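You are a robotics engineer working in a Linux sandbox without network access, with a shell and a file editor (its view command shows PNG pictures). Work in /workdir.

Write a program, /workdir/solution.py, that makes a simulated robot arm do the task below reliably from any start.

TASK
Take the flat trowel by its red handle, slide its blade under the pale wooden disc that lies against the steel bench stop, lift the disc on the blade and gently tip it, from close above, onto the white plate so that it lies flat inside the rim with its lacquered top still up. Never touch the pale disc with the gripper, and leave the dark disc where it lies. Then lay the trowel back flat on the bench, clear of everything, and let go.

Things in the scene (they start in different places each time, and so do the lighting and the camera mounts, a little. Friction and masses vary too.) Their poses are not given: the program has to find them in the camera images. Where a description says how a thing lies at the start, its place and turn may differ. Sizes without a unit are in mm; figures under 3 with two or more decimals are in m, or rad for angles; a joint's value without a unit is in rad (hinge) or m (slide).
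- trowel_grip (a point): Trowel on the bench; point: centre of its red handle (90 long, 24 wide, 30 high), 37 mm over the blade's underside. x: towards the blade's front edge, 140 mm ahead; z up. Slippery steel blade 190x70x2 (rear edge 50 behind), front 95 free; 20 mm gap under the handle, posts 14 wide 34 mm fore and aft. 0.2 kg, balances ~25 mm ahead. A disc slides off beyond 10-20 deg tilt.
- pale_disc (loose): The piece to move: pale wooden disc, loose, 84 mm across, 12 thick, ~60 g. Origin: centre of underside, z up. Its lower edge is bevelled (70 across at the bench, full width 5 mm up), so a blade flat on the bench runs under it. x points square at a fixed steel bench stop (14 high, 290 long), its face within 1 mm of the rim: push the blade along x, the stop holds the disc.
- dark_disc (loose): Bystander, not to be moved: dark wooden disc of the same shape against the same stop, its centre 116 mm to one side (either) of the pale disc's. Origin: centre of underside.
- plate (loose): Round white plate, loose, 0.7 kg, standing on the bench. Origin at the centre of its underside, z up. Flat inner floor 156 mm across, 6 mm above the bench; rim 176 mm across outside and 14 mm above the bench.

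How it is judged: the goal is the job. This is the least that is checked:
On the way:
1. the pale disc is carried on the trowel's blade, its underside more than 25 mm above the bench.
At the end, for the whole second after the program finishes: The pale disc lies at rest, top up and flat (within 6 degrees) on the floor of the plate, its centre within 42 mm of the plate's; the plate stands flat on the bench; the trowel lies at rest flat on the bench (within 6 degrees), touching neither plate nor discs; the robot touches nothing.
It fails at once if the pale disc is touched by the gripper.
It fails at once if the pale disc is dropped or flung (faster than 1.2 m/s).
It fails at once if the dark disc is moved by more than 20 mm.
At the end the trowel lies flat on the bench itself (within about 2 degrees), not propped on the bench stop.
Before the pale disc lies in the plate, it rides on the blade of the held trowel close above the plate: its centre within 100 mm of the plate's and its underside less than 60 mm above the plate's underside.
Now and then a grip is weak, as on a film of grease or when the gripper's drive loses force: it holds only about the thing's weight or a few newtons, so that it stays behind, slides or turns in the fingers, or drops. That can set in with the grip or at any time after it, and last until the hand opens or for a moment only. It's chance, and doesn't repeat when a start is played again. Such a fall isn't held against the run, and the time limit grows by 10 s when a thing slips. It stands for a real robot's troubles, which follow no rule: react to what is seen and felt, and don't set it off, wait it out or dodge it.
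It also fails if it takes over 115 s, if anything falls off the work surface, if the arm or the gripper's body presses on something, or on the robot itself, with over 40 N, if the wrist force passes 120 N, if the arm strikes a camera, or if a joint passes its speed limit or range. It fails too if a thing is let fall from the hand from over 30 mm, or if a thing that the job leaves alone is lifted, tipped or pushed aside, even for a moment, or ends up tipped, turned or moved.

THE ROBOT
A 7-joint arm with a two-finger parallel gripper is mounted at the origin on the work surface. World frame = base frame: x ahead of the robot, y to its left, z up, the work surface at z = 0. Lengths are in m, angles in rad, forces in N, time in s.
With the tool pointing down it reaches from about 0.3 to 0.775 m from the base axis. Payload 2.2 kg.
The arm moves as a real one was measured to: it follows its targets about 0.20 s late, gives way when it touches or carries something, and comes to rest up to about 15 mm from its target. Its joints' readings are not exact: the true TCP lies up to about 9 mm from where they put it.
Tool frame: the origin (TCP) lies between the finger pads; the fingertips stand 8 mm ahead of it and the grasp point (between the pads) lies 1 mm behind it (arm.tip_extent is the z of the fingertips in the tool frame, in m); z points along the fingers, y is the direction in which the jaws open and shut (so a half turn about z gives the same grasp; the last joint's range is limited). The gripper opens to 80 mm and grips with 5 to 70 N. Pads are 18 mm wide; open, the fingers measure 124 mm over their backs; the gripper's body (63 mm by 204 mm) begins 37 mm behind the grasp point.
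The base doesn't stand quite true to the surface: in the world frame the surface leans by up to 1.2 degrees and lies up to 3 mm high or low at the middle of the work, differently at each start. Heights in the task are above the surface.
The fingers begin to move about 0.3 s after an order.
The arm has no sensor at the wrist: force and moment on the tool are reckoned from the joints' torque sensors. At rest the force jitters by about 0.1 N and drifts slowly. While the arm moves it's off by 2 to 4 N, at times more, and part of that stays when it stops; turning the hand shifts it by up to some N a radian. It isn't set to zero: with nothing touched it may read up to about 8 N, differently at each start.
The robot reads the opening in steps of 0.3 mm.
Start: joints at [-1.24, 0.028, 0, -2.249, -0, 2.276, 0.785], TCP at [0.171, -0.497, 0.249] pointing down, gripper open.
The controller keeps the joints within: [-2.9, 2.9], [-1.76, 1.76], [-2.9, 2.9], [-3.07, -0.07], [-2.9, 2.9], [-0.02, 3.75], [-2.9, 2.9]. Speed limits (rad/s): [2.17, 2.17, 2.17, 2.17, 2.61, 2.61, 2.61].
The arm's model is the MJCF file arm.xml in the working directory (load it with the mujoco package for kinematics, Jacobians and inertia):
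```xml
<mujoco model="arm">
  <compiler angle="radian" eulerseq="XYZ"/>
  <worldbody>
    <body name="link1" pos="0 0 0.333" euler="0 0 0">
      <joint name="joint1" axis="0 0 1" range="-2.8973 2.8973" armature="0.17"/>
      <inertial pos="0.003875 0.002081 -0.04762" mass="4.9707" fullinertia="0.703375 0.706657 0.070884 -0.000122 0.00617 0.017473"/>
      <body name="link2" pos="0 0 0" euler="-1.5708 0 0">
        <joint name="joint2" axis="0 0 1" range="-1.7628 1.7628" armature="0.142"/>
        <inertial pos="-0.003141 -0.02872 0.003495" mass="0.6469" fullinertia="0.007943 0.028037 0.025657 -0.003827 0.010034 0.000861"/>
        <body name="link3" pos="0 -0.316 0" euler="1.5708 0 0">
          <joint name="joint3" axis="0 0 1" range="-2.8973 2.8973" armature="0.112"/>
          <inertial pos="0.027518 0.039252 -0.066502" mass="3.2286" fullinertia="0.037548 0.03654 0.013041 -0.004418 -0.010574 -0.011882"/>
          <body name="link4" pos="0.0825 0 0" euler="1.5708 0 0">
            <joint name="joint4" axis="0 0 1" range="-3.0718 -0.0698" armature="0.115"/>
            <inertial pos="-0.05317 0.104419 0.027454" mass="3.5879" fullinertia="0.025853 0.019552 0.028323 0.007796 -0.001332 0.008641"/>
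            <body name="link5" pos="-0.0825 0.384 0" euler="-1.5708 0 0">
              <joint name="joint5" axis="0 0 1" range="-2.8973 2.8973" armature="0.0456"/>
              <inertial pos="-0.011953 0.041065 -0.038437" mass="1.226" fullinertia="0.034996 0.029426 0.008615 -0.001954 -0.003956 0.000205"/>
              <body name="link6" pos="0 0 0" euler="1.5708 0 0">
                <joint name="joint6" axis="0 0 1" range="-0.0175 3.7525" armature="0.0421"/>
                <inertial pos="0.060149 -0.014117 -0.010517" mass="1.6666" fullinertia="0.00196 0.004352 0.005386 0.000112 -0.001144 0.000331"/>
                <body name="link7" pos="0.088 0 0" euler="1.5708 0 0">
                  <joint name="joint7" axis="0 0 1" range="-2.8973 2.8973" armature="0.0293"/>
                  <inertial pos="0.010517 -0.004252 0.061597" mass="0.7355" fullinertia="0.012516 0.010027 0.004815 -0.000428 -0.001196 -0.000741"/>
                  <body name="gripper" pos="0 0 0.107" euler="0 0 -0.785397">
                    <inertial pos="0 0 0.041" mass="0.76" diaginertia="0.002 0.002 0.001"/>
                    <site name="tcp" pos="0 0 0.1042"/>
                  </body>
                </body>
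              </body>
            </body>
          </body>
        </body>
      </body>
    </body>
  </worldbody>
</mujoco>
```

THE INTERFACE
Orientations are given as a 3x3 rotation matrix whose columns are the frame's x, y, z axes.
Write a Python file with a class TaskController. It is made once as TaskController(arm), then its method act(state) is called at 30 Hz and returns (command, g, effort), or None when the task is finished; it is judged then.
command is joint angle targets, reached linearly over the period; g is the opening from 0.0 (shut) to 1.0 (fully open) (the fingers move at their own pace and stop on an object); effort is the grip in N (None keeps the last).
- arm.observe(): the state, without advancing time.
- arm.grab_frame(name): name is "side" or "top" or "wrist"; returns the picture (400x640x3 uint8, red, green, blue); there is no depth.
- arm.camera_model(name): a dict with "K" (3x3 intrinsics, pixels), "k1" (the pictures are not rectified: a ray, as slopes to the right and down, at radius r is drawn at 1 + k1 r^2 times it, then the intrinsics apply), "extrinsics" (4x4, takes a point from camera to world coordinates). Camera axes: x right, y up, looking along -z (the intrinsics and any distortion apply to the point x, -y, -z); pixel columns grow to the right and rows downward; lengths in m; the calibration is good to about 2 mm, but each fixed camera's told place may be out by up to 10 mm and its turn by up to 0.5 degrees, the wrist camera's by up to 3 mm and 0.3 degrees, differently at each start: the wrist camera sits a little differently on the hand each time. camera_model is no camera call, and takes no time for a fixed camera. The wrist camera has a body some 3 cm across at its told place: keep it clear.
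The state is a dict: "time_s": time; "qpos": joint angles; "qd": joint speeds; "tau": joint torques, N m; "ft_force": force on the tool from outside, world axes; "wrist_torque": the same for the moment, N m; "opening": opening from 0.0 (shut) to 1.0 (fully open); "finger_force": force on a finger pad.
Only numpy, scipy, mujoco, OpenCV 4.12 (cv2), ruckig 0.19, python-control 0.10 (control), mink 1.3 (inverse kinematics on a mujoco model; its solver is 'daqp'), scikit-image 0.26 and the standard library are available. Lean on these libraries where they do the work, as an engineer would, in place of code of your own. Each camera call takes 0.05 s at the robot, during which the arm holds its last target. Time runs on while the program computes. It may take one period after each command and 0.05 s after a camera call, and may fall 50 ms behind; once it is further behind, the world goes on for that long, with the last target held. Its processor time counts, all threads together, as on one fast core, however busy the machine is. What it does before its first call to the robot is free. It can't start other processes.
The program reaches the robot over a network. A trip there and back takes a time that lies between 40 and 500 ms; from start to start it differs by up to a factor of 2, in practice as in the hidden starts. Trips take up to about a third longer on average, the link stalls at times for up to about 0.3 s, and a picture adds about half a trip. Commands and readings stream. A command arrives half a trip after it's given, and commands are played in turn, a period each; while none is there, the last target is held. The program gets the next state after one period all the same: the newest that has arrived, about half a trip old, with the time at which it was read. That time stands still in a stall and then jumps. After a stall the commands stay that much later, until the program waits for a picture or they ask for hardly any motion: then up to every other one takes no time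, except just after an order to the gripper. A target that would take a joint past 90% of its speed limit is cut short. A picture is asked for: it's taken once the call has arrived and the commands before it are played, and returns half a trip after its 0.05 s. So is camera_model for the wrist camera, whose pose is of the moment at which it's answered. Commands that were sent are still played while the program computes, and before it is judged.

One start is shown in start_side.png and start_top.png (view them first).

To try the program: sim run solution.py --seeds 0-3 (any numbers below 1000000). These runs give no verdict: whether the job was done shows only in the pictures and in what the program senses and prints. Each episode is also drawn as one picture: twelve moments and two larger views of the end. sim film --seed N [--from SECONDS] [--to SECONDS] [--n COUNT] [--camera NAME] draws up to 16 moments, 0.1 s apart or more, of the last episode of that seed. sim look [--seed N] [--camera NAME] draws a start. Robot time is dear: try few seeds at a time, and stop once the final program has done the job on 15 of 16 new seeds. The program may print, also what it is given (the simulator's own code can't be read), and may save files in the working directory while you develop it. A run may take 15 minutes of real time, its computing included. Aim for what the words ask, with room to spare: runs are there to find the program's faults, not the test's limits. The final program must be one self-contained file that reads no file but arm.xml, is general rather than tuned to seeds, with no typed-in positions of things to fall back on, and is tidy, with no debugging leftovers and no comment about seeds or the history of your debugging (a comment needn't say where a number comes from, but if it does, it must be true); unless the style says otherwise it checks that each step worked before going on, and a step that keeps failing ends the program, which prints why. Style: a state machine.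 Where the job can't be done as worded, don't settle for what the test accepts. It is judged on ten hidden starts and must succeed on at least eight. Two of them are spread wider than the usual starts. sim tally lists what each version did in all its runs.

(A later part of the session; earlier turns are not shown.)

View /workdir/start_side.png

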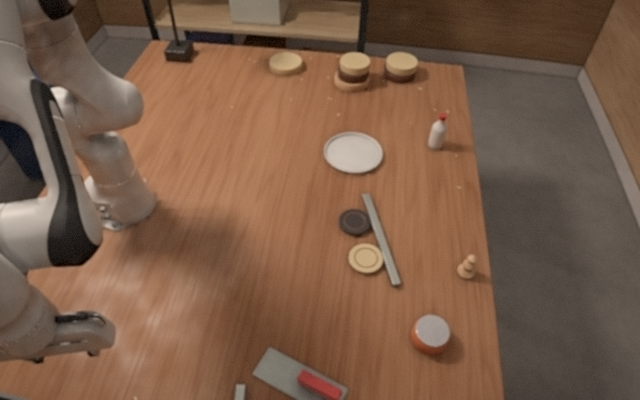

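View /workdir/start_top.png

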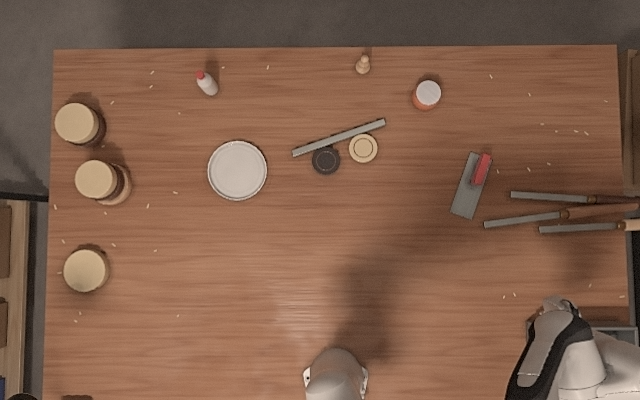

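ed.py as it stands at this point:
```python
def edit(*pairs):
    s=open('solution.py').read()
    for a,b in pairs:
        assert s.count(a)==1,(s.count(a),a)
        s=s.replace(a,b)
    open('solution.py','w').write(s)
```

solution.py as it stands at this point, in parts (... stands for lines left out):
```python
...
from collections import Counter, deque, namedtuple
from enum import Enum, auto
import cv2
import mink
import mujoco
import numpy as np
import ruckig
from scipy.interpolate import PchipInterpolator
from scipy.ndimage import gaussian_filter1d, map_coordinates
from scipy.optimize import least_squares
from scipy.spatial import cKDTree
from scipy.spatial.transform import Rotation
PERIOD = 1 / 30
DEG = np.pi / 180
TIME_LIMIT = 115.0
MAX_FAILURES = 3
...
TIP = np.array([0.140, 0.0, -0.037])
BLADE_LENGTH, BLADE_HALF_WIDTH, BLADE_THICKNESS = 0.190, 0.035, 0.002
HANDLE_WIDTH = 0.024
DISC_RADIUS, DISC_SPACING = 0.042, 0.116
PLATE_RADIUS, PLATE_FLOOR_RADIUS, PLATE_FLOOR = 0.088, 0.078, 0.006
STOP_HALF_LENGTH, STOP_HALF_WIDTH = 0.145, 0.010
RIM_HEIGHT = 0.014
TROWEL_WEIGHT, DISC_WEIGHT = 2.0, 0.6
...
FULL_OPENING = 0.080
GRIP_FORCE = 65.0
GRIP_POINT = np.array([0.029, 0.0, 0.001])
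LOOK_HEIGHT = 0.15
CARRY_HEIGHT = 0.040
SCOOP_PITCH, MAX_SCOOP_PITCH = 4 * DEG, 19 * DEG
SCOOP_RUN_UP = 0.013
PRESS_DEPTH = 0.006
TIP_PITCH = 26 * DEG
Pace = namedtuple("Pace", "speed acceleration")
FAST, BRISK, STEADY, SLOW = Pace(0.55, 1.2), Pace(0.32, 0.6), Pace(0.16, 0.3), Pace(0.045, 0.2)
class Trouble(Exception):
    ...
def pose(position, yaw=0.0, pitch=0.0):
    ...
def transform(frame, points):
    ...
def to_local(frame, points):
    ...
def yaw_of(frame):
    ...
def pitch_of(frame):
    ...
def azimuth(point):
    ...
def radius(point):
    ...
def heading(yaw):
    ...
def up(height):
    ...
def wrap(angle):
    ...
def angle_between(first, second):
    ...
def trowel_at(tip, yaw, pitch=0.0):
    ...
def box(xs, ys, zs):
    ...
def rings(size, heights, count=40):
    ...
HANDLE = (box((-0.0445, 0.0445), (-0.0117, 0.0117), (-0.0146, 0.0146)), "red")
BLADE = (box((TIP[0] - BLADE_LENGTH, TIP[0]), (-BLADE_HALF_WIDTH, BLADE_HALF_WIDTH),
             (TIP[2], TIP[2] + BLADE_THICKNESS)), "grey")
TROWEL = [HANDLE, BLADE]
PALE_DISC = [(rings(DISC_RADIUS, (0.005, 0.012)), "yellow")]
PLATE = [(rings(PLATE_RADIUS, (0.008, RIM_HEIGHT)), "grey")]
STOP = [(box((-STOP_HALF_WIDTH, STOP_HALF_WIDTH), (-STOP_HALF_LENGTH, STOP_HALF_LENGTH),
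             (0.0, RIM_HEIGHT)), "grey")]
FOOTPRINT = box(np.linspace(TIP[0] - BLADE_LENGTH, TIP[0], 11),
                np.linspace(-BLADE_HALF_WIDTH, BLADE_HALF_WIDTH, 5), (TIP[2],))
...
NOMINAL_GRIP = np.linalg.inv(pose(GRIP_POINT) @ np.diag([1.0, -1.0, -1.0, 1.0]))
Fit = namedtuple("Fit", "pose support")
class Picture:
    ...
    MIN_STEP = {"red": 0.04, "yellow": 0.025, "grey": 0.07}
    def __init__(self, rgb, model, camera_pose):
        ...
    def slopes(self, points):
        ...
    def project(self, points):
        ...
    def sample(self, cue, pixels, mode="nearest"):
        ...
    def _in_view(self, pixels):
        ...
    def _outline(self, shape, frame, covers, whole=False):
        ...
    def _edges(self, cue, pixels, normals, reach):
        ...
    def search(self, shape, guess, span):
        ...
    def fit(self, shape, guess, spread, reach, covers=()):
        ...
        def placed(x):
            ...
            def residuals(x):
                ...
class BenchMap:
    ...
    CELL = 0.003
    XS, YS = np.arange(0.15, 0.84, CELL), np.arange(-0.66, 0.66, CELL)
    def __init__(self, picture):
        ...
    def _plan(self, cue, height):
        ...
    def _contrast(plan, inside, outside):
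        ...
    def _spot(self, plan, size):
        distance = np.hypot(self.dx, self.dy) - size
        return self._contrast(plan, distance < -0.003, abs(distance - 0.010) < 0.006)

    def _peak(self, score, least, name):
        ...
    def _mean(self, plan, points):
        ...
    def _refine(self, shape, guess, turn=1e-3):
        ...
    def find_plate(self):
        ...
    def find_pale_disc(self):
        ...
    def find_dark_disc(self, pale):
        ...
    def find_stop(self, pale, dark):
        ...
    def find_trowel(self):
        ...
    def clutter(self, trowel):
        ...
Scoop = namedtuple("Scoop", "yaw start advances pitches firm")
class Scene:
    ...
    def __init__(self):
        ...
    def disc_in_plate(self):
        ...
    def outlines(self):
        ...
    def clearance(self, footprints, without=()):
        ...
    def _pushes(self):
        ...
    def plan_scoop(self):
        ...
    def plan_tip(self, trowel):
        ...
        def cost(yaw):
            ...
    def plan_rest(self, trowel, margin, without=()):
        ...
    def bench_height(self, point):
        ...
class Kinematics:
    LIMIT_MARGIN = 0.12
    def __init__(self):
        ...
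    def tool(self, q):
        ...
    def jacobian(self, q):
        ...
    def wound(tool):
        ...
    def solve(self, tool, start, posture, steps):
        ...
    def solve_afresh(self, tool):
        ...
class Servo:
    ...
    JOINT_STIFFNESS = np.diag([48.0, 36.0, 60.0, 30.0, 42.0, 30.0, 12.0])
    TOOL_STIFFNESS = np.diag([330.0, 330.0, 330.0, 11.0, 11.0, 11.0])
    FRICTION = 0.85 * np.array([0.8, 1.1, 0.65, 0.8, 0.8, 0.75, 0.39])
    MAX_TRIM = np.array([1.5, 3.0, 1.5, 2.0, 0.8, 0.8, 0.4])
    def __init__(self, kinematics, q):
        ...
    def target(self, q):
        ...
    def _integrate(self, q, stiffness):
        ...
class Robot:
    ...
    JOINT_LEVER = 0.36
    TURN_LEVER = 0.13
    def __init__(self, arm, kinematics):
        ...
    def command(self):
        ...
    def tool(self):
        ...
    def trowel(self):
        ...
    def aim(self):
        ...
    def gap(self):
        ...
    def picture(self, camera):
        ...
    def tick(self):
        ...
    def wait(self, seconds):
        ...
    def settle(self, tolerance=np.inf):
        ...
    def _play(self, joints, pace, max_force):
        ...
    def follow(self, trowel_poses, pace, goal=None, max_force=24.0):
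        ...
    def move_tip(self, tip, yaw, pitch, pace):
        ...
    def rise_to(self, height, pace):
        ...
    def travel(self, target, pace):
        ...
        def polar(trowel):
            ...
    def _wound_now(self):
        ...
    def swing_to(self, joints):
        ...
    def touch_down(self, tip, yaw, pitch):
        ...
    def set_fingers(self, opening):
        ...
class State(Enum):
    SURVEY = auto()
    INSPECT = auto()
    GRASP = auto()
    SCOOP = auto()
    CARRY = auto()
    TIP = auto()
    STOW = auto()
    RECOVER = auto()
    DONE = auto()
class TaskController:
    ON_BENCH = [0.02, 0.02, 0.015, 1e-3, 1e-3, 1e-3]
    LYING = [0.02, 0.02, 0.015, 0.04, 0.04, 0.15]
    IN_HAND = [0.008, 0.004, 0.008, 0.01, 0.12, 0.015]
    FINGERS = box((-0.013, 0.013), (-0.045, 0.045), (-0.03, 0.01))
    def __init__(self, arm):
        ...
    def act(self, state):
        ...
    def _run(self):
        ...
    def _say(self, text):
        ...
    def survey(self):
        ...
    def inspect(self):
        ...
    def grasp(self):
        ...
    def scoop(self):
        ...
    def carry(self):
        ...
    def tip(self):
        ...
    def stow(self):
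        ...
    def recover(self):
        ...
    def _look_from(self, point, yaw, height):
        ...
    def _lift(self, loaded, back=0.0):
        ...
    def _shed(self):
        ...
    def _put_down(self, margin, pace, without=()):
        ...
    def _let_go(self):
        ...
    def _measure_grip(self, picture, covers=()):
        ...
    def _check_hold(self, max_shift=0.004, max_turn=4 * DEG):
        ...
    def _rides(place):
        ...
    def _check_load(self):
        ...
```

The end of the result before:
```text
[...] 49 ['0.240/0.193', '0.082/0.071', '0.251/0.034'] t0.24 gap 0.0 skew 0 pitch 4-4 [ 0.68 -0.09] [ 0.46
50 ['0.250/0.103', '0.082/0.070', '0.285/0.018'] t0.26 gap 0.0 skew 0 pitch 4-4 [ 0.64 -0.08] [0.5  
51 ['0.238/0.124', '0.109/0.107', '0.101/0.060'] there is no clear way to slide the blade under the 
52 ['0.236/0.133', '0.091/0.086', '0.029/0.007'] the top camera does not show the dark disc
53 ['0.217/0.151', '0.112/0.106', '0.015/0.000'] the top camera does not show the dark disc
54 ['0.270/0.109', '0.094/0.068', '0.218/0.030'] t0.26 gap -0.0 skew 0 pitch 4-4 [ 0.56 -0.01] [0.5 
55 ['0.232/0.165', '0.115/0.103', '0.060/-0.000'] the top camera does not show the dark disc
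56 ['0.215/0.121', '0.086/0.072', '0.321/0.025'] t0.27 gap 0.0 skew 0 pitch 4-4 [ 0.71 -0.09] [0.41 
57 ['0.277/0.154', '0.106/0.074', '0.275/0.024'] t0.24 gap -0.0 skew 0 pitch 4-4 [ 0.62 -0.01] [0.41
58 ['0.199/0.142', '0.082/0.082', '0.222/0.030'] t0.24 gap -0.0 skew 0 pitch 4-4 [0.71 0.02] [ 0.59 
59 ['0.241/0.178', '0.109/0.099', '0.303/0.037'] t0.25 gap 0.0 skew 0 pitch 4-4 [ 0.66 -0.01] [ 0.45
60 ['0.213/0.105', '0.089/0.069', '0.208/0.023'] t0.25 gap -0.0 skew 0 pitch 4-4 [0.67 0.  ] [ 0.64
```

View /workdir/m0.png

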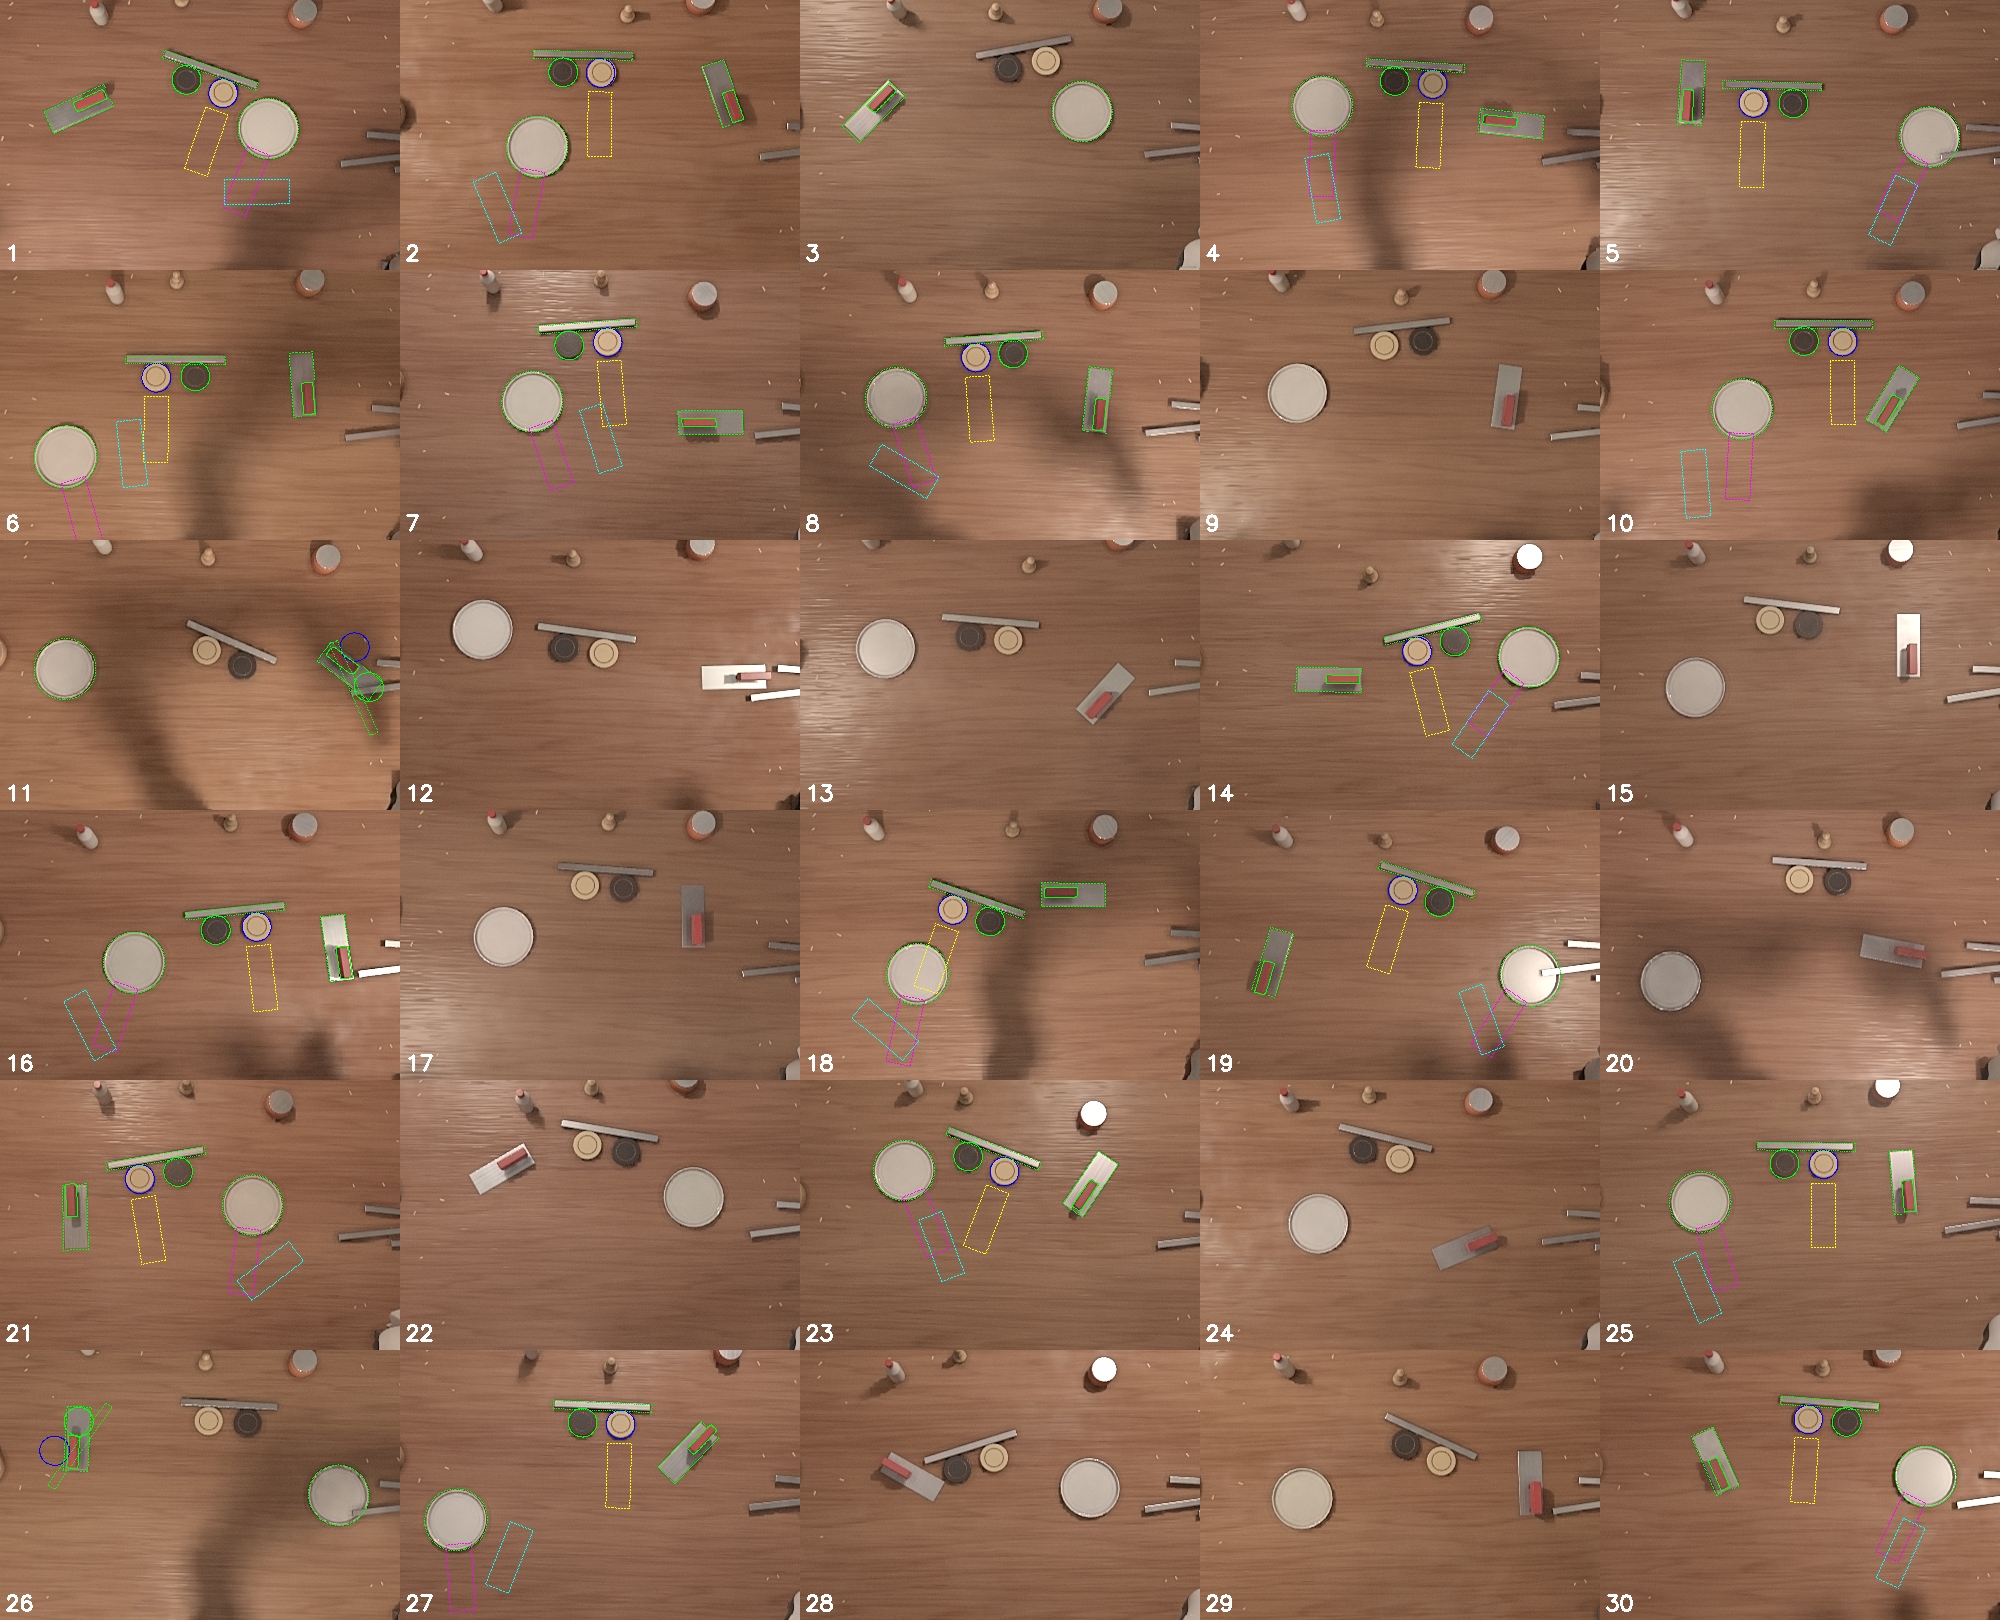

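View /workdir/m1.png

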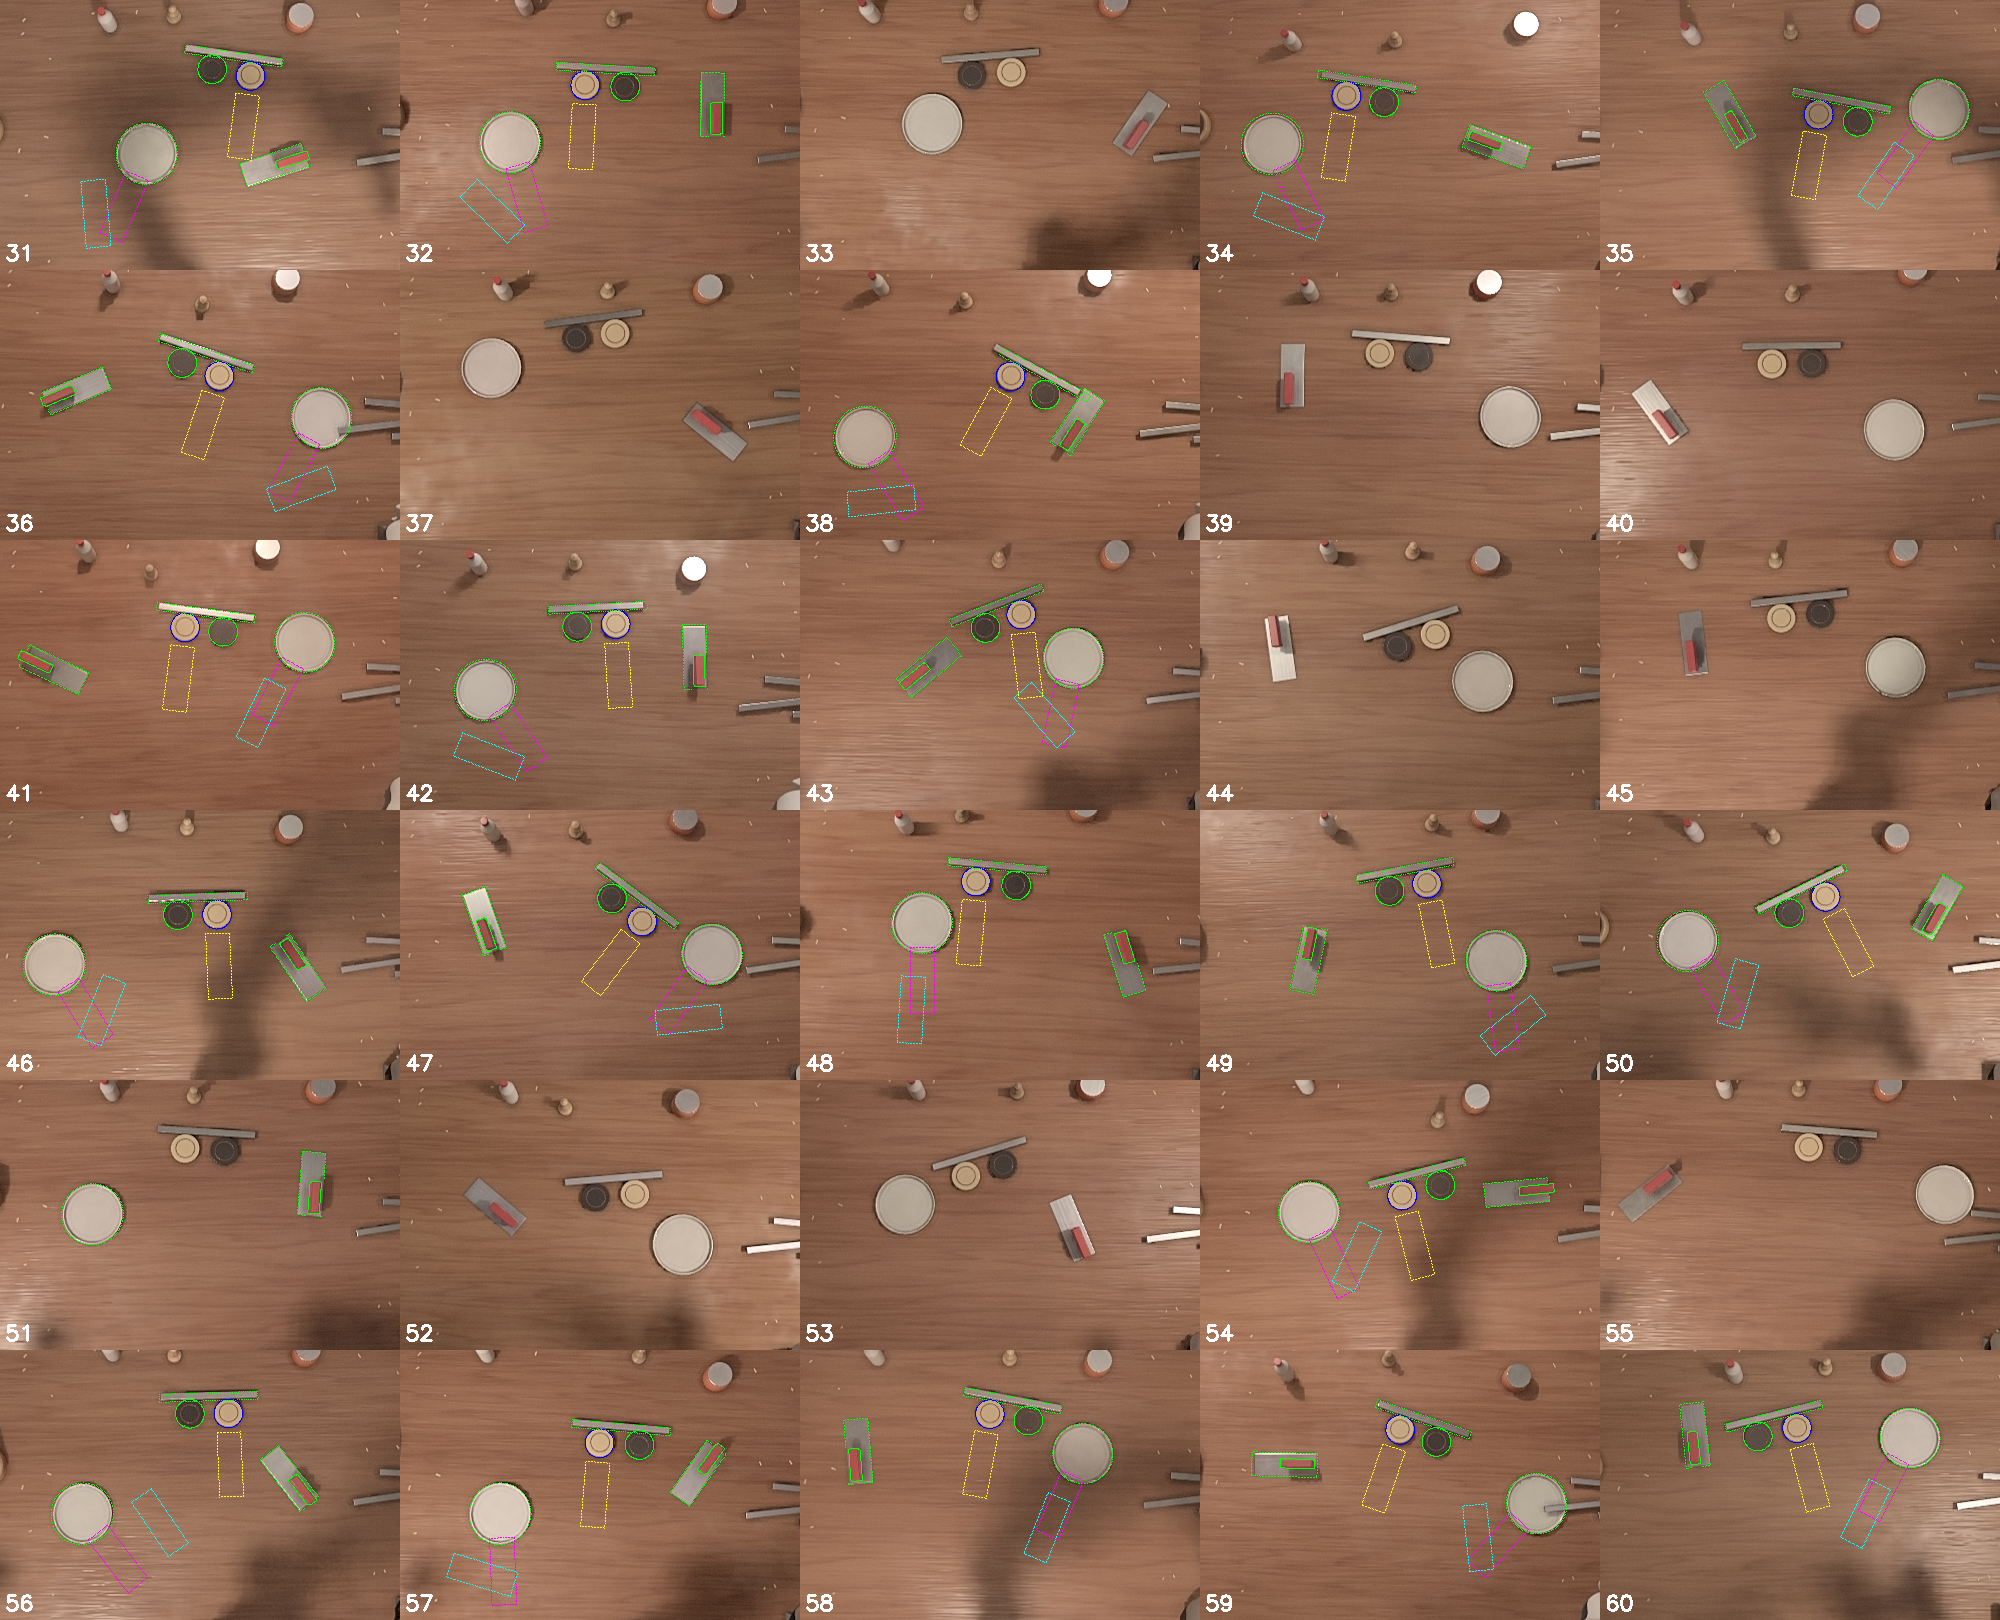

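```bash
cd /workdir; python - <<'E'
from ed import edit
edit(('''        distance = np.hypot(self.dx, self.dy) - size
        return self._contrast(plan, distance < -0.003, abs(distance - 0.010) < 0.006)''','''        """How well a round spot stands out all round: the contrast of its weaker sectors."""
        distance = np.hypot(self.dx, self.dy) - size
        sector = np.floor(np.arctan2(self.dy, self.dx) / (np.pi / 4)) % 8
        scores = [self._contrast(plan, (distance < -0.003) & (sector == k),
                                 (abs(distance - 0.010) < 0.006) & (sector == k)) for k in range(8)]
        return np.sort(scores, axis=0)[1:5].mean(axis=0)'''))
E
python t_top.py | cut -c1-100
```

```bash
cd /workdir; cat > t_arm.py <<'E'
# offline: arm model with delay, to test IK coverage and the tracker
import pickle,numpy as np,mujoco,time,solution as S
from collections import deque
np.set_printoptions(precision=1,suppress=True,linewidth=150)
K=S.Kinematics()
bad=0
for r in (.42,.55,.7):
  for az in (-.7,0.,.7):
    for rel in np.arange(-180,180,7.5):
        T=S.pose(r*S.heading(az)+S.up(.04),az+np.radians(rel))@np.diag([1,-1,-1,1.])
        try:
            q=K.solve_afresh(T)
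            if az==0 and -160<rel<-110: print(r,rel,np.round(q,2).tolist())
        except S.Trouble: print('bad',r,az,rel)
class Arm:
    def __init__(s,delay,fr,bias):
        s.m=m=mujoco.MjModel.from_xml_path('arm.xml'); m.opt.gravity[:]=0; m.opt.timestep=1/240; m.opt.noslip_iterations=3; m.dof_solimp[:,:2]=.999; m.dof_solref[:,0]=.009
        m.dof_frictionloss[:]=np.array([.8,1.1,.65,.8,.8,.75,.39])*fr; m.dof_damping[:]=np.array([4,6,5,5,3,2,1.])*1.43
        s.d=mujoco.MjData(m); s.d.qpos[:]=[-1.24,0.028,0,-2.249,0,2.276,0.785]; s.qu=deque([s.d.qpos.copy()]*int(delay*30)); s.last=s.d.qpos.copy(); s.bias=bias; s.vmax=0
    def observe(s): return dict(time_s=s.d.time,qpos=s.d.qpos.copy(),qd=s.d.qvel.copy(),ft_force=np.zeros(3),opening=.3)
    def camera_model(s,n): return dict(extrinsics=np.eye(4))
    def step(s,c):
        s.qu.append(c); c=s.qu.popleft(); J=np.zeros((6,7)); m,d=s.m,s.d
        for k in range(8):
            mujoco.mj_step1(m,d); mujoco.mj_jacSite(m,d,J[:3],J[3:],0); e=s.last+(c-s.last)*(k+1)/8-d.qpos
            d.qfrc_applied[:]=np.diag(S.Servo.JOINT_STIFFNESS)*e+J.T@(np.diag(S.Servo.TOOL_STIFFNESS)*(J@e)-np.r_[[31]*3,[1.7]*3]*(J@d.qvel))+s.bias; mujoco.mj_step2(m,d)
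        s.last=c; s.vmax=max(s.vmax,abs(d.qvel).max())
rng=np.random.default_rng(0)
for delay,seed in ((.25,1),(.4,21),(.4,27),(.8,4),(.8,18)):
    a=Arm(delay,rng.uniform(.7,1.3,7),np.array([0,1,0,0,0,-.15,0])+rng.normal(size=7)*[.1,.6,.1,.4,.05,.1,.02]); R=S.Robot(a,K); R.servo.lag=delay
    pl,pa,da,st,tr=pickle.load(open(f'd/scene{seed}.pkl','rb')); print('delay',delay)
    def do(name,*gs):
        zs=[]; t0=time.process_time()
        for g in gs:
            for _ in g: a.step(R.command()[0]); R.state=a.observe(); zs.append(S.transform(R.trowel(),S.TIP)[2])
        e=S.to_local(R.aim(),S.transform(R.trowel(),S.TIP))-S.TIP
        print('  %-8s t %.1f'%(name,a.d.time),'tip err',e*1e3,'pitch err %.1f'%np.degrees(S.pitch_of(R.trowel())-S.pitch_of(R.aim())),'z %.0f..%.0f'%(min(zs)*1e3,max(zs)*1e3),'vmax %.2f'%a.vmax)
    y=S.yaw_of(tr); tip=S.transform(tr,S.TIP); tip[2]=0
    do('look',R.swing_to(K.solve_afresh(S.pose(tr[:3,3]+S.up(.11),y)@np.diag([1,-1,-1,1.]))),R.settle())
    do('grasp',R.move_tip(tip+S.up(.035),y,0,S.BRISK),R.move_tip(tip,y,0,S.STEADY),R.settle(.003)); R.holding=True
    do('lift',R.move_tip(tip+S.up(.04),y,0,S.STEADY),R.settle())
    y=S.yaw_of(st); p=pa-.055*S.heading(y)
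    do('travel',R.travel(S.trowel_at(p+S.up(.04),y),S.BRISK),R.settle())
    do('low',R.move_tip(p+S.up(.015),y,.07,S.STEADY),R.settle(.003)); R.servo.free=False
    do('push',R.move_tip(pa+.04*S.heading(y)+S.up(.015),y,.07,S.SLOW),R.settle());R.servo.free=True
    do('lift',R.move_tip(pa+.03*S.heading(y)+S.up(.04),y,0,S.STEADY),R.settle())
    sc=S.Scene(); sc.plate=pl; y=sc.plan_tip(R.aim()); f=S.heading(y)
    do('carry',R.travel(S.trowel_at(pl+S.up(.035),y),S.STEADY),R.settle())
    do('tip1',R.move_tip(pl+S.up(.011),y,.14,S.SLOW)); R.servo.free=False
    do('tip2',R.move_tip(pl+S.up(.009),y,.45,S.SLOW),R.wait(.8))
    do('draw',R.move_tip(pl+S.up(.009)-.07*f,y,.45,S.SLOW),R.settle())
E
python t_arm.py
```

```text
0 ['0.283/0.104', '0.082/0.079', '0.044/0.001'] the top camera does not show the dark disc
1 ['0.231/0.158', '0.100/0.029', '0.296/0.011'] t0.40 gap 0.0 skew 0 pitch 4-4 [ 0.62 -0.07] [ 0.52 
2 ['0.232/0.105', '0.085/0.061', '0.285/0.030'] t0.40 gap -0.0 skew 0 pitch 4-4 [ 0.68 -0.01] [0.46 
3 ['0.231/0.078', '0.102/0.094', '0.085/0.036'] the top camera does not show the dark disc
4 ['0.254/0.145', '0.090/0.080', '0.327/0.016'] t0.38 gap 0.0 skew 0 pitch 4-4 [ 0.65 -0.1 ] [0.58 0
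5 ['0.241/0.088', '0.103/0.096', '0.272/0.007'] t0.38 gap -0.0 skew 0 pitch 4-4 [0.59 0.13] [ 0.5  -
6 ['0.198/0.068', '0.079/0.014', '0.239/0.013'] t0.38 gap 0.0 skew 0 pitch 4-4 [0.58 0.12] [0.34 0.3
7 ['0.191/0.111', '0.089/0.077', '0.187/0.007'] t0.38 gap -0.0 skew 0 pitch 4-4 [ 0.68 -0.03] [0.51 
8 ['0.254/0.121', '0.098/0.083', '0.268/0.011'] t0.40 gap -0.0 skew 0 pitch 4-4 [0.64 0.06] [0.51 0.
9 ['0.235/0.097', '0.091/0.081', '0.066/0.020'] the top camera does not show the dark disc
10 ['0.234/0.100', '0.102/0.038', '0.274/0.030'] t0.38 gap 0.0 skew 0 pitch 4-4 [ 0.69 -0.13] [0.48 
11 ['0.252/0.145', '0.074/0.033', '0.324/0.022'] t0.38 gap 0.0 skew 0 pitch 4-4 [ 0.57 -0.03] [0.51 
12 ['0.289/0.121', '0.097/0.085', '0.013/0.000'] the top camera does not show the dark disc
13 ['0.191/0.154', '0.084/0.084', '0.230/0.013'] t0.38 gap -0.0 skew 0 pitch 4-4 [ 0.6  -0.03] [0.57
14 ['0.241/0.054', '0.096/0.077', '0.192/0.014'] t0.39 gap 0.0 skew 0 pitch 4-4 [ 0.57 -0.06] [ 0.56
15 ['0.203/0.178', '0.098/0.091', '0.003/-0.000'] the top camera does not show the dark disc
16 ['0.254/0.091', '0.088/0.077', '0.308/0.014'] t0.36 gap -0.0 skew 0 pitch 4-4 [ 0.55 -0.17] [0.44
17 ['0.202/0.124', '0.087/0.080', '0.020/-0.000'] the top camera does not show the dark disc
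18 ['0.225/0.111', '0.092/0.066', '0.282/0.022'] t0.38 gap -0.0 skew 0 pitch 17-7 [0.6  0.13] [0.41 
19 ['0.182/0.100', '0.086/0.067', '0.299/0.006'] t0.37 gap -0.0 skew 0 pitch 4-4 [ 0.66 -0.01] [ 0.4
20 ['0.229/0.112', '0.104/0.102', '0.000/-0.000'] the top camera does not show the dark disc
21 ['0.232/0.138', '0.091/0.037', '0.209/0.007'] t0.36 gap -0.0 skew 0 pitch 4-4 [0.6  0.17] [ 0.53 
22 ['0.213/0.185', '0.110/0.105', '0.025/0.009'] the top camera does not show the dark disc
23 ['0.242/0.093', '0.097/0.057', '0.247/0.009'] t0.36 gap 0.0 skew 0 pitch 4-4 [ 0.63 -0.02] [0.62 
24 ['0.211/0.134', '0.107/0.087', '0.009/0.003'] the top camera does not show the dark disc
25 ['0.192/0.060', '0.093/0.079', '0.215/0.014'] t0.39 gap -0.0 skew 0 pitch 4-4 [ 0.65 -0.08] [0.53
26 ['0.199/0.063', '0.071/0.050', '0.270/0.022'] t0.37 gap -0.0 skew 0 pitch 4-4 [ 0.69 -0.03] [ 0.4
27 ['0.261/0.184', '0.098/0.082', '0.243/0.006'] t0.37 gap -0.0 skew 0 pitch 4-4 [ 0.68 -0.07] [0.39
28 ['0.252/0.101', '0.093/0.090', '0.037/0.000'] the top camera does not show the dark disc
29 ['0.243/0.092', '0.094/0.080', '0.015/0.015'] the top camera does not show the dark disc
30 ['0.255/0.081', '0.098/0.065', '0.298/0.016'] t0.39 gap 0.0 skew 0 pitch 4-4 [ 0.69 -0.03] [ 0.53
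31 ['0.186/0.073', '0.096/0.056', '0.244/0.023'] t0.38 gap -0.0 skew 0 pitch 4-4 [ 0.68 -0.16] [0.44
32 ['0.215/0.106', '0.094/0.069', '0.305/0.004'] t0.39 gap 0.0 skew 0 pitch 4-4 [0.64 0.04] [0.47 0.
33 ['0.269/0.081', '0.095/0.084', '0.006/-0.000'] the top camera does not show the dark disc
34 ['0.230/0.091', '0.094/0.054', '0.220/0.020'] t0.38 gap 0.0 skew 0 pitch 4-4 [0.61 0.15] [0.47 0.
35 ['0.179/0.069', '0.089/0.086', '0.213/0.023'] t0.39 gap -0.0 skew 0 pitch 4-4 [ 0.56 -0.06] [ 0.5
36 ['0.253/0.135', '0.092/0.019', '0.191/0.011'] t0.40 gap -0.0 skew 0 pitch 4-4 [ 0.58 -0.06] [ 0.4
37 ['0.185/0.140', '0.058/0.057', '0.300/0.037'] t0.40 gap 0.0 skew 0 pitch 4-4 [ 0.71 -0.05] [0.6  
38 ['0.241/0.141', '0.095/0.062', '0.247/0.003'] t0.40 gap 0.0 skew 0 pitch 4-4 [ 0.58 -0.04] [0.4  
39 ['0.251/0.109', '0.113/0.083', '0.007/-0.000'] the top camera does not show the dark disc
40 ['0.169/0.133', '0.109/0.107', '0.233/0.013'] t0.41 gap 0.0 skew 0 pitch 4-4 [0.62 0.07] [ 0.43 -
41 ['0.204/0.087', '0.088/0.070', '0.194/0.004'] t0.37 gap -0.0 skew 0 pitch 4-4 [0.64 0.04] [ 0.6  
42 ['0.246/0.100', '0.089/0.071', '0.201/0.015'] t0.42 gap -0.0 skew 0 pitch 4-4 [ 0.65 -0.05] [0.45
43 ['0.215/0.174', '0.103/0.052', '0.283/0.021'] t0.39 gap 0.0 skew -15 pitch 4-4 [ 0.68 -0.07] [ 0.
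44 ['0.241/0.112', '0.120/0.084', '0.050/0.028'] the top camera does not show the dark disc
45 ['0.214/0.170', '0.110/0.103', '0.035/0.000'] the top camera does not show the dark disc
46 ['0.232/0.138', '0.086/0.025', '0.303/0.025'] t0.38 gap 0.0 skew 0 pitch 4-4 [ 0.59 -0.06] [0.44 
47 ['0.280/0.196', '0.096/0.052', '0.311/0.004'] t0.39 gap 0.0 skew 0 pitch 4-4 [ 0.57 -0.13] [ 0.48
48 ['0.256/0.161', '0.102/0.072', '0.329/0.015'] t0.39 gap -0.0 skew 0 pitch 4-4 [0.68 0.06] [0.56 0
49 ['0.236/0.191', '0.080/0.068', '0.236/0.009'] t0.38 gap -0.0 skew 0 pitch 4-4 [ 0.68 -0.09] [ 0.4
50 ['0.246/0.066', '0.081/0.050', '0.281/0.005'] t0.39 gap 0.0 skew 0 pitch 4-4 [ 0.64 -0.08] [0.51 
51 ['0.223/0.121', '0.106/0.101', '0.275/0.017'] t0.38 gap 0.0 skew 0 pitch 4-4 [0.69 0.04] [0.5 0.3
52 ['0.226/0.054', '0.086/0.074', '0.013/0.002'] the top camera does not show the dark disc
53 ['0.211/0.151', '0.106/0.106', '0.000/-0.000'] the top camera does not show the dark disc
54 ['0.267/0.092', '0.094/0.056', '0.215/0.016'] t0.38 gap -0.0 skew 0 pitch 4-4 [ 0.56 -0.01] [0.5 
55 ['0.222/0.163', '0.114/0.101', '0.043/-0.000'] the top camera does not show the dark disc
56 ['0.206/0.114', '0.083/0.042', '0.319/0.016'] t0.39 gap 0.0 skew 0 pitch 4-4 [ 0.71 -0.09] [0.41 
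57 ['0.255/0.150', '0.106/0.064', '0.268/0.014'] t0.38 gap 0.0 skew 0 pitch 4-4 [ 0.62 -0.01] [0.41 
58 ['0.197/0.141', '0.082/0.028', '0.210/0.019'] t0.40 gap 0.0 skew 0 pitch 4-4 [0.71 0.02] [ 0.59 -
59 ['0.225/0.162', '0.106/0.091', '0.284/0.031'] t0.39 gap -0.0 skew 0 pitch 4-4 [ 0.66 -0.01] [ 0.4
60 ['0.207/0.047', '0.088/0.059', '0.202/0.009'] t0.39 gap 0.0 skew 0 pitch 4-4 [0.67 0.  ] [ 0.64 -
```

```text
0.42 -157.5 [-0.01, 0.3, 0.01, -2.63, -0.01, 2.94, -2.74]
0.42 -150.0 [-0.13, 0.3, 0.1, -2.63, -0.14, 2.93, -2.78]
0.42 -142.5 [-0.29, 0.31, 0.22, -2.62, -0.32, 2.92, -2.78]
0.42 -135.0 [0.46, 0.33, -0.36, -2.61, 0.5, 2.9, 2.78]
0.42 -127.5 [0.29, 0.31, -0.22, -2.62, 0.32, 2.92, 2.78]
0.42 -120.0 [0.13, 0.3, -0.1, -2.63, 0.14, 2.93, 2.78]
0.42 -112.5 [0.01, 0.3, -0.01, -2.63, 0.01, 2.94, 2.74]
0.55 -157.5 [-0.01, 0.52, 0.01, -2.2, -0.01, 2.72, -2.74]
0.55 -150.0 [-0.14, 0.52, 0.12, -2.2, -0.15, 2.71, -2.78]
0.55 -142.5 [-0.31, 0.54, 0.28, -2.19, -0.33, 2.69, -2.78]
0.55 -135.0 [0.49, 0.58, -0.45, -2.17, 0.53, 2.65, 2.78]
0.55 -127.5 [0.31, 0.54, -0.28, -2.19, 0.33, 2.69, 2.78]
0.55 -120.0 [0.14, 0.52, -0.12, -2.2, 0.15, 2.71, 2.78]
0.55 -112.5 [0.01, 0.52, -0.01, -2.2, 0.01, 2.72, 2.74]
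0.7 -157.5 [-0.01, 0.85, 0.01, -1.55, -0.01, 2.4, -2.74]
0.7 -150.0 [-0.14, 0.86, 0.16, -1.55, -0.18, 2.39, -2.78]
0.7 -142.5 [-0.32, 0.9, 0.38, -1.53, -0.42, 2.35, -2.78]
0.7 -135.0 [0.5, 0.99, -0.62, -1.51, 0.69, 2.28, 2.78]
0.7 -127.5 [0.32, 0.9, -0.38, -1.53, 0.42, 2.35, 2.78]
0.7 -120.0 [0.14, 0.86, -0.16, -1.55, 0.18, 2.39, 2.78]
0.7 -112.5 [0.01, 0.85, -0.01, -1.55, 0.01, 2.4, 2.74]
delay 0.25
  look     t 3.4 tip err [-0.8  0.5 -1.7] pitch err 0.3 z 106..211 vmax 0.95
  grasp    t 5.7 tip err [ 0.3 -1.1  1.1] pitch err -0.2 z 0..108 vmax 0.95
  lift     t 7.1 tip err [-0.   1.5  1.2] pitch err 0.0 z 1..43 vmax 0.95
  travel   t 10.1 tip err [ 0.4 -3.2 -0.6] pitch err -0.1 z 29..43 vmax 1.31
  low      t 11.3 tip err [-0.1  2.2 -0.3] pitch err -0.1 z 15..40 vmax 1.31
  push     t 14.2 tip err [0.5 0.5 0.3] pitch err -0.1 z 15..18 vmax 1.31
  lift     t 15.5 tip err [-1.3 -0.   0.3] pitch err 0.5 z 15..41 vmax 1.31
  carry    t 17.7 tip err [-0.8  2.4  1.5] pitch err -0.1 z 33..40 vmax 1.31
  tip1     t 18.5 tip err [-3.3  2.8 11.4] pitch err -3.4 z 23..37 vmax 1.31
  tip2     t 20.8 tip err [2.8 1.7 0.4] pitch err -0.6 z 8..21 vmax 1.31
  draw     t 23.2 tip err [ 0.5  1.5 -0. ] pitch err -0.0 z 7..9 vmax 1.31
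delay 0.4
  look     t 3.9 tip err [-0.3 -0.6 -1.6] pitch err -0.2 z 107..211 vmax 1.20
  grasp    t 6.3 tip err [0.3 0.9 0.7] pitch err 0.1 z 0..107 vmax 1.20
  lift     t 7.8 tip err [-0.1 -1.   4. ] pitch err -0.0 z 1..45 vmax 1.20
  travel   t 11.1 tip err [-1.2 -0.8 -0.8] pitch err -0.2 z 31..44 vmax 1.52
  low      t 12.5 tip err [ 0.1  1.6 -0.3] pitch err -0.0 z 15..40 vmax 1.52
  push     t 15.6 tip err [0.6 1.7 0.4] pitch err -0.1 z 15..18 vmax 1.52
  lift     t 17.0 tip err [ 0.5 -0.7  0.7] pitch err 0.2 z 15..41 vmax 1.52
  carry    t 20.3 tip err [-1.8  1.4  0.9] pitch err -0.0 z 35..41 vmax 1.52
  tip1     t 21.1 tip err [-4.1  3.2 17.5] pitch err -5.6 z 29..36 vmax 1.52
  tip2     t 23.5 tip err [ 1.5  1.1 -0. ] pitch err -0.2 z 8..27 vmax 1.52
  draw     t 26.0 tip err [1.7 1.3 1.1] pitch err -0.1 z 7..9 vmax 1.52
delay 0.4
  look     t 3.6 tip err [-0.9 -2.1 -0.8] pitch err -0.0 z 106..211 vmax 1.53
  grasp    t 5.9 tip err [0.8 1.8 1.1] pitch err -0.1 z 1..108 vmax 1.53
  lift     t 7.5 tip err [-0.2 -0.9  1.4] pitch err 0.1 z 1..43 vmax 1.53
  travel   t 10.8 tip err [-1.9  0.7  0.9] pitch err -0.2 z 31..50 vmax 1.53
  low      t 12.2 tip err [ 0.1 -0.1 -0.5] pitch err -0.1 z 15..41 vmax 1.53
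  push     t 15.4 tip err [ 0.7 -0.7  0.4] pitch err -0.2 z 15..18 vmax 1.53
  lift     t 16.8 tip err [ 0.5  0.3 -1.4] pitch err 0.5 z 15..39 vmax 1.53
  carry    t 21.3 tip err [-0.9 -2.7  3.1] pitch err -0.5 z 35..41 vmax 1.53
  tip1     t 22.1 tip err [-4.8 -4.4 17. ] pitch err -5.4 z 28..38 vmax 1.53
  tip2     t 24.4 tip err [ 1.2 -5.1 -0.4] pitch err -0.0 z 8..27 vmax 1.53
  draw     t 27.0 tip err [ 1.8 -5.3 -1.8] pitch err 0.6 z 4..8 vmax 1.53
delay 0.8
  look     t 2.6 tip err [-3.2  2.6 -3.9] pitch err -0.0 z 103..211 vmax 1.43
  grasp    t 6.3 tip err [ 2.6  0.5 -1.4] pitch err 0.1 z -3..106 vmax 1.43
  lift     t 8.2 tip err [0.2 2.5 2.2] pitch err 0.2 z -2..43 vmax 1.43
  travel   t 11.2 tip err [-1.9  6.5  0.2] pitch err -0.2 z 30..43 vmax 1.43
  low      t 13.0 tip err [-0.8 -2.1 -0.6] pitch err 0.0 z 15..40 vmax 1.43
  push     t 16.6 tip err [ 0.2 -3.7  0.3] pitch err -0.1 z 15..18 vmax 1.43
  lift     t 18.4 tip err [ 2.  -0.8  0.1] pitch err 0.3 z 15..40 vmax 1.43
  carry    t 22.2 tip err [-2.5 -1.5  1.5] pitch err -0.4 z 34..40 vmax 1.43
  tip1     t 23.0 tip err [-4.3 -3.1 24.3] pitch err -8.3 z 35..36 vmax 1.43
  tip2     t 25.4 tip err [-1.6 -3.2  1.8] pitch err -0.6 z 9..35 vmax 1.43
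  draw     t 28.3 tip err [ 1.6 -1.1  0.3] pitch err 0.4 z 6..11 vmax 1.43
delay 0.8
  look     t 2.9 tip err [-1.4  5.4 -3.1] pitch err -0.2 z 104..211 vmax 1.20
  grasp    t 6.9 tip err [ 1.9  0.8 -2.5] pitch err 0.3 z -4..106 vmax 1.20
  lift     t 8.9 tip err [-1.4 -0.   1.3] pitch err 0.3 z -3..42 vmax 1.20
  travel   t 12.3 tip err [-5.9  3.5  2.9] pitch err -0.2 z 31..48 vmax 1.20
  low      t 15.2 tip err [ 2.4 -1.6 -0.2] pitch err -0.1 z 15..43 vmax 1.20
  push     t 18.7 tip err [ 0.6 -0.9  0. ] pitch err -0.0 z 15..17 vmax 1.20
  lift     t 20.5 tip err [ 0.1  0.6 -1.9] pitch err 0.0 z 15..38 vmax 1.20
  carry    t 23.7 tip err [-0.6  0.2  0.7] pitch err 0.0 z 32..38 vmax 1.20
  tip1     t 24.6 tip err [-4.3 -0.1 24.9] pitch err -8.0 z 35..36 vmax 1.20
  tip2     t 26.9 tip err [-0.7 -3.1  5.7] pitch err -0.6 z 12..36 vmax 1.20
  draw     t 29.8 tip err [ 0.8 -1.4  0.9] pitch err 0.0 z 8..14 vmax 1.20
```

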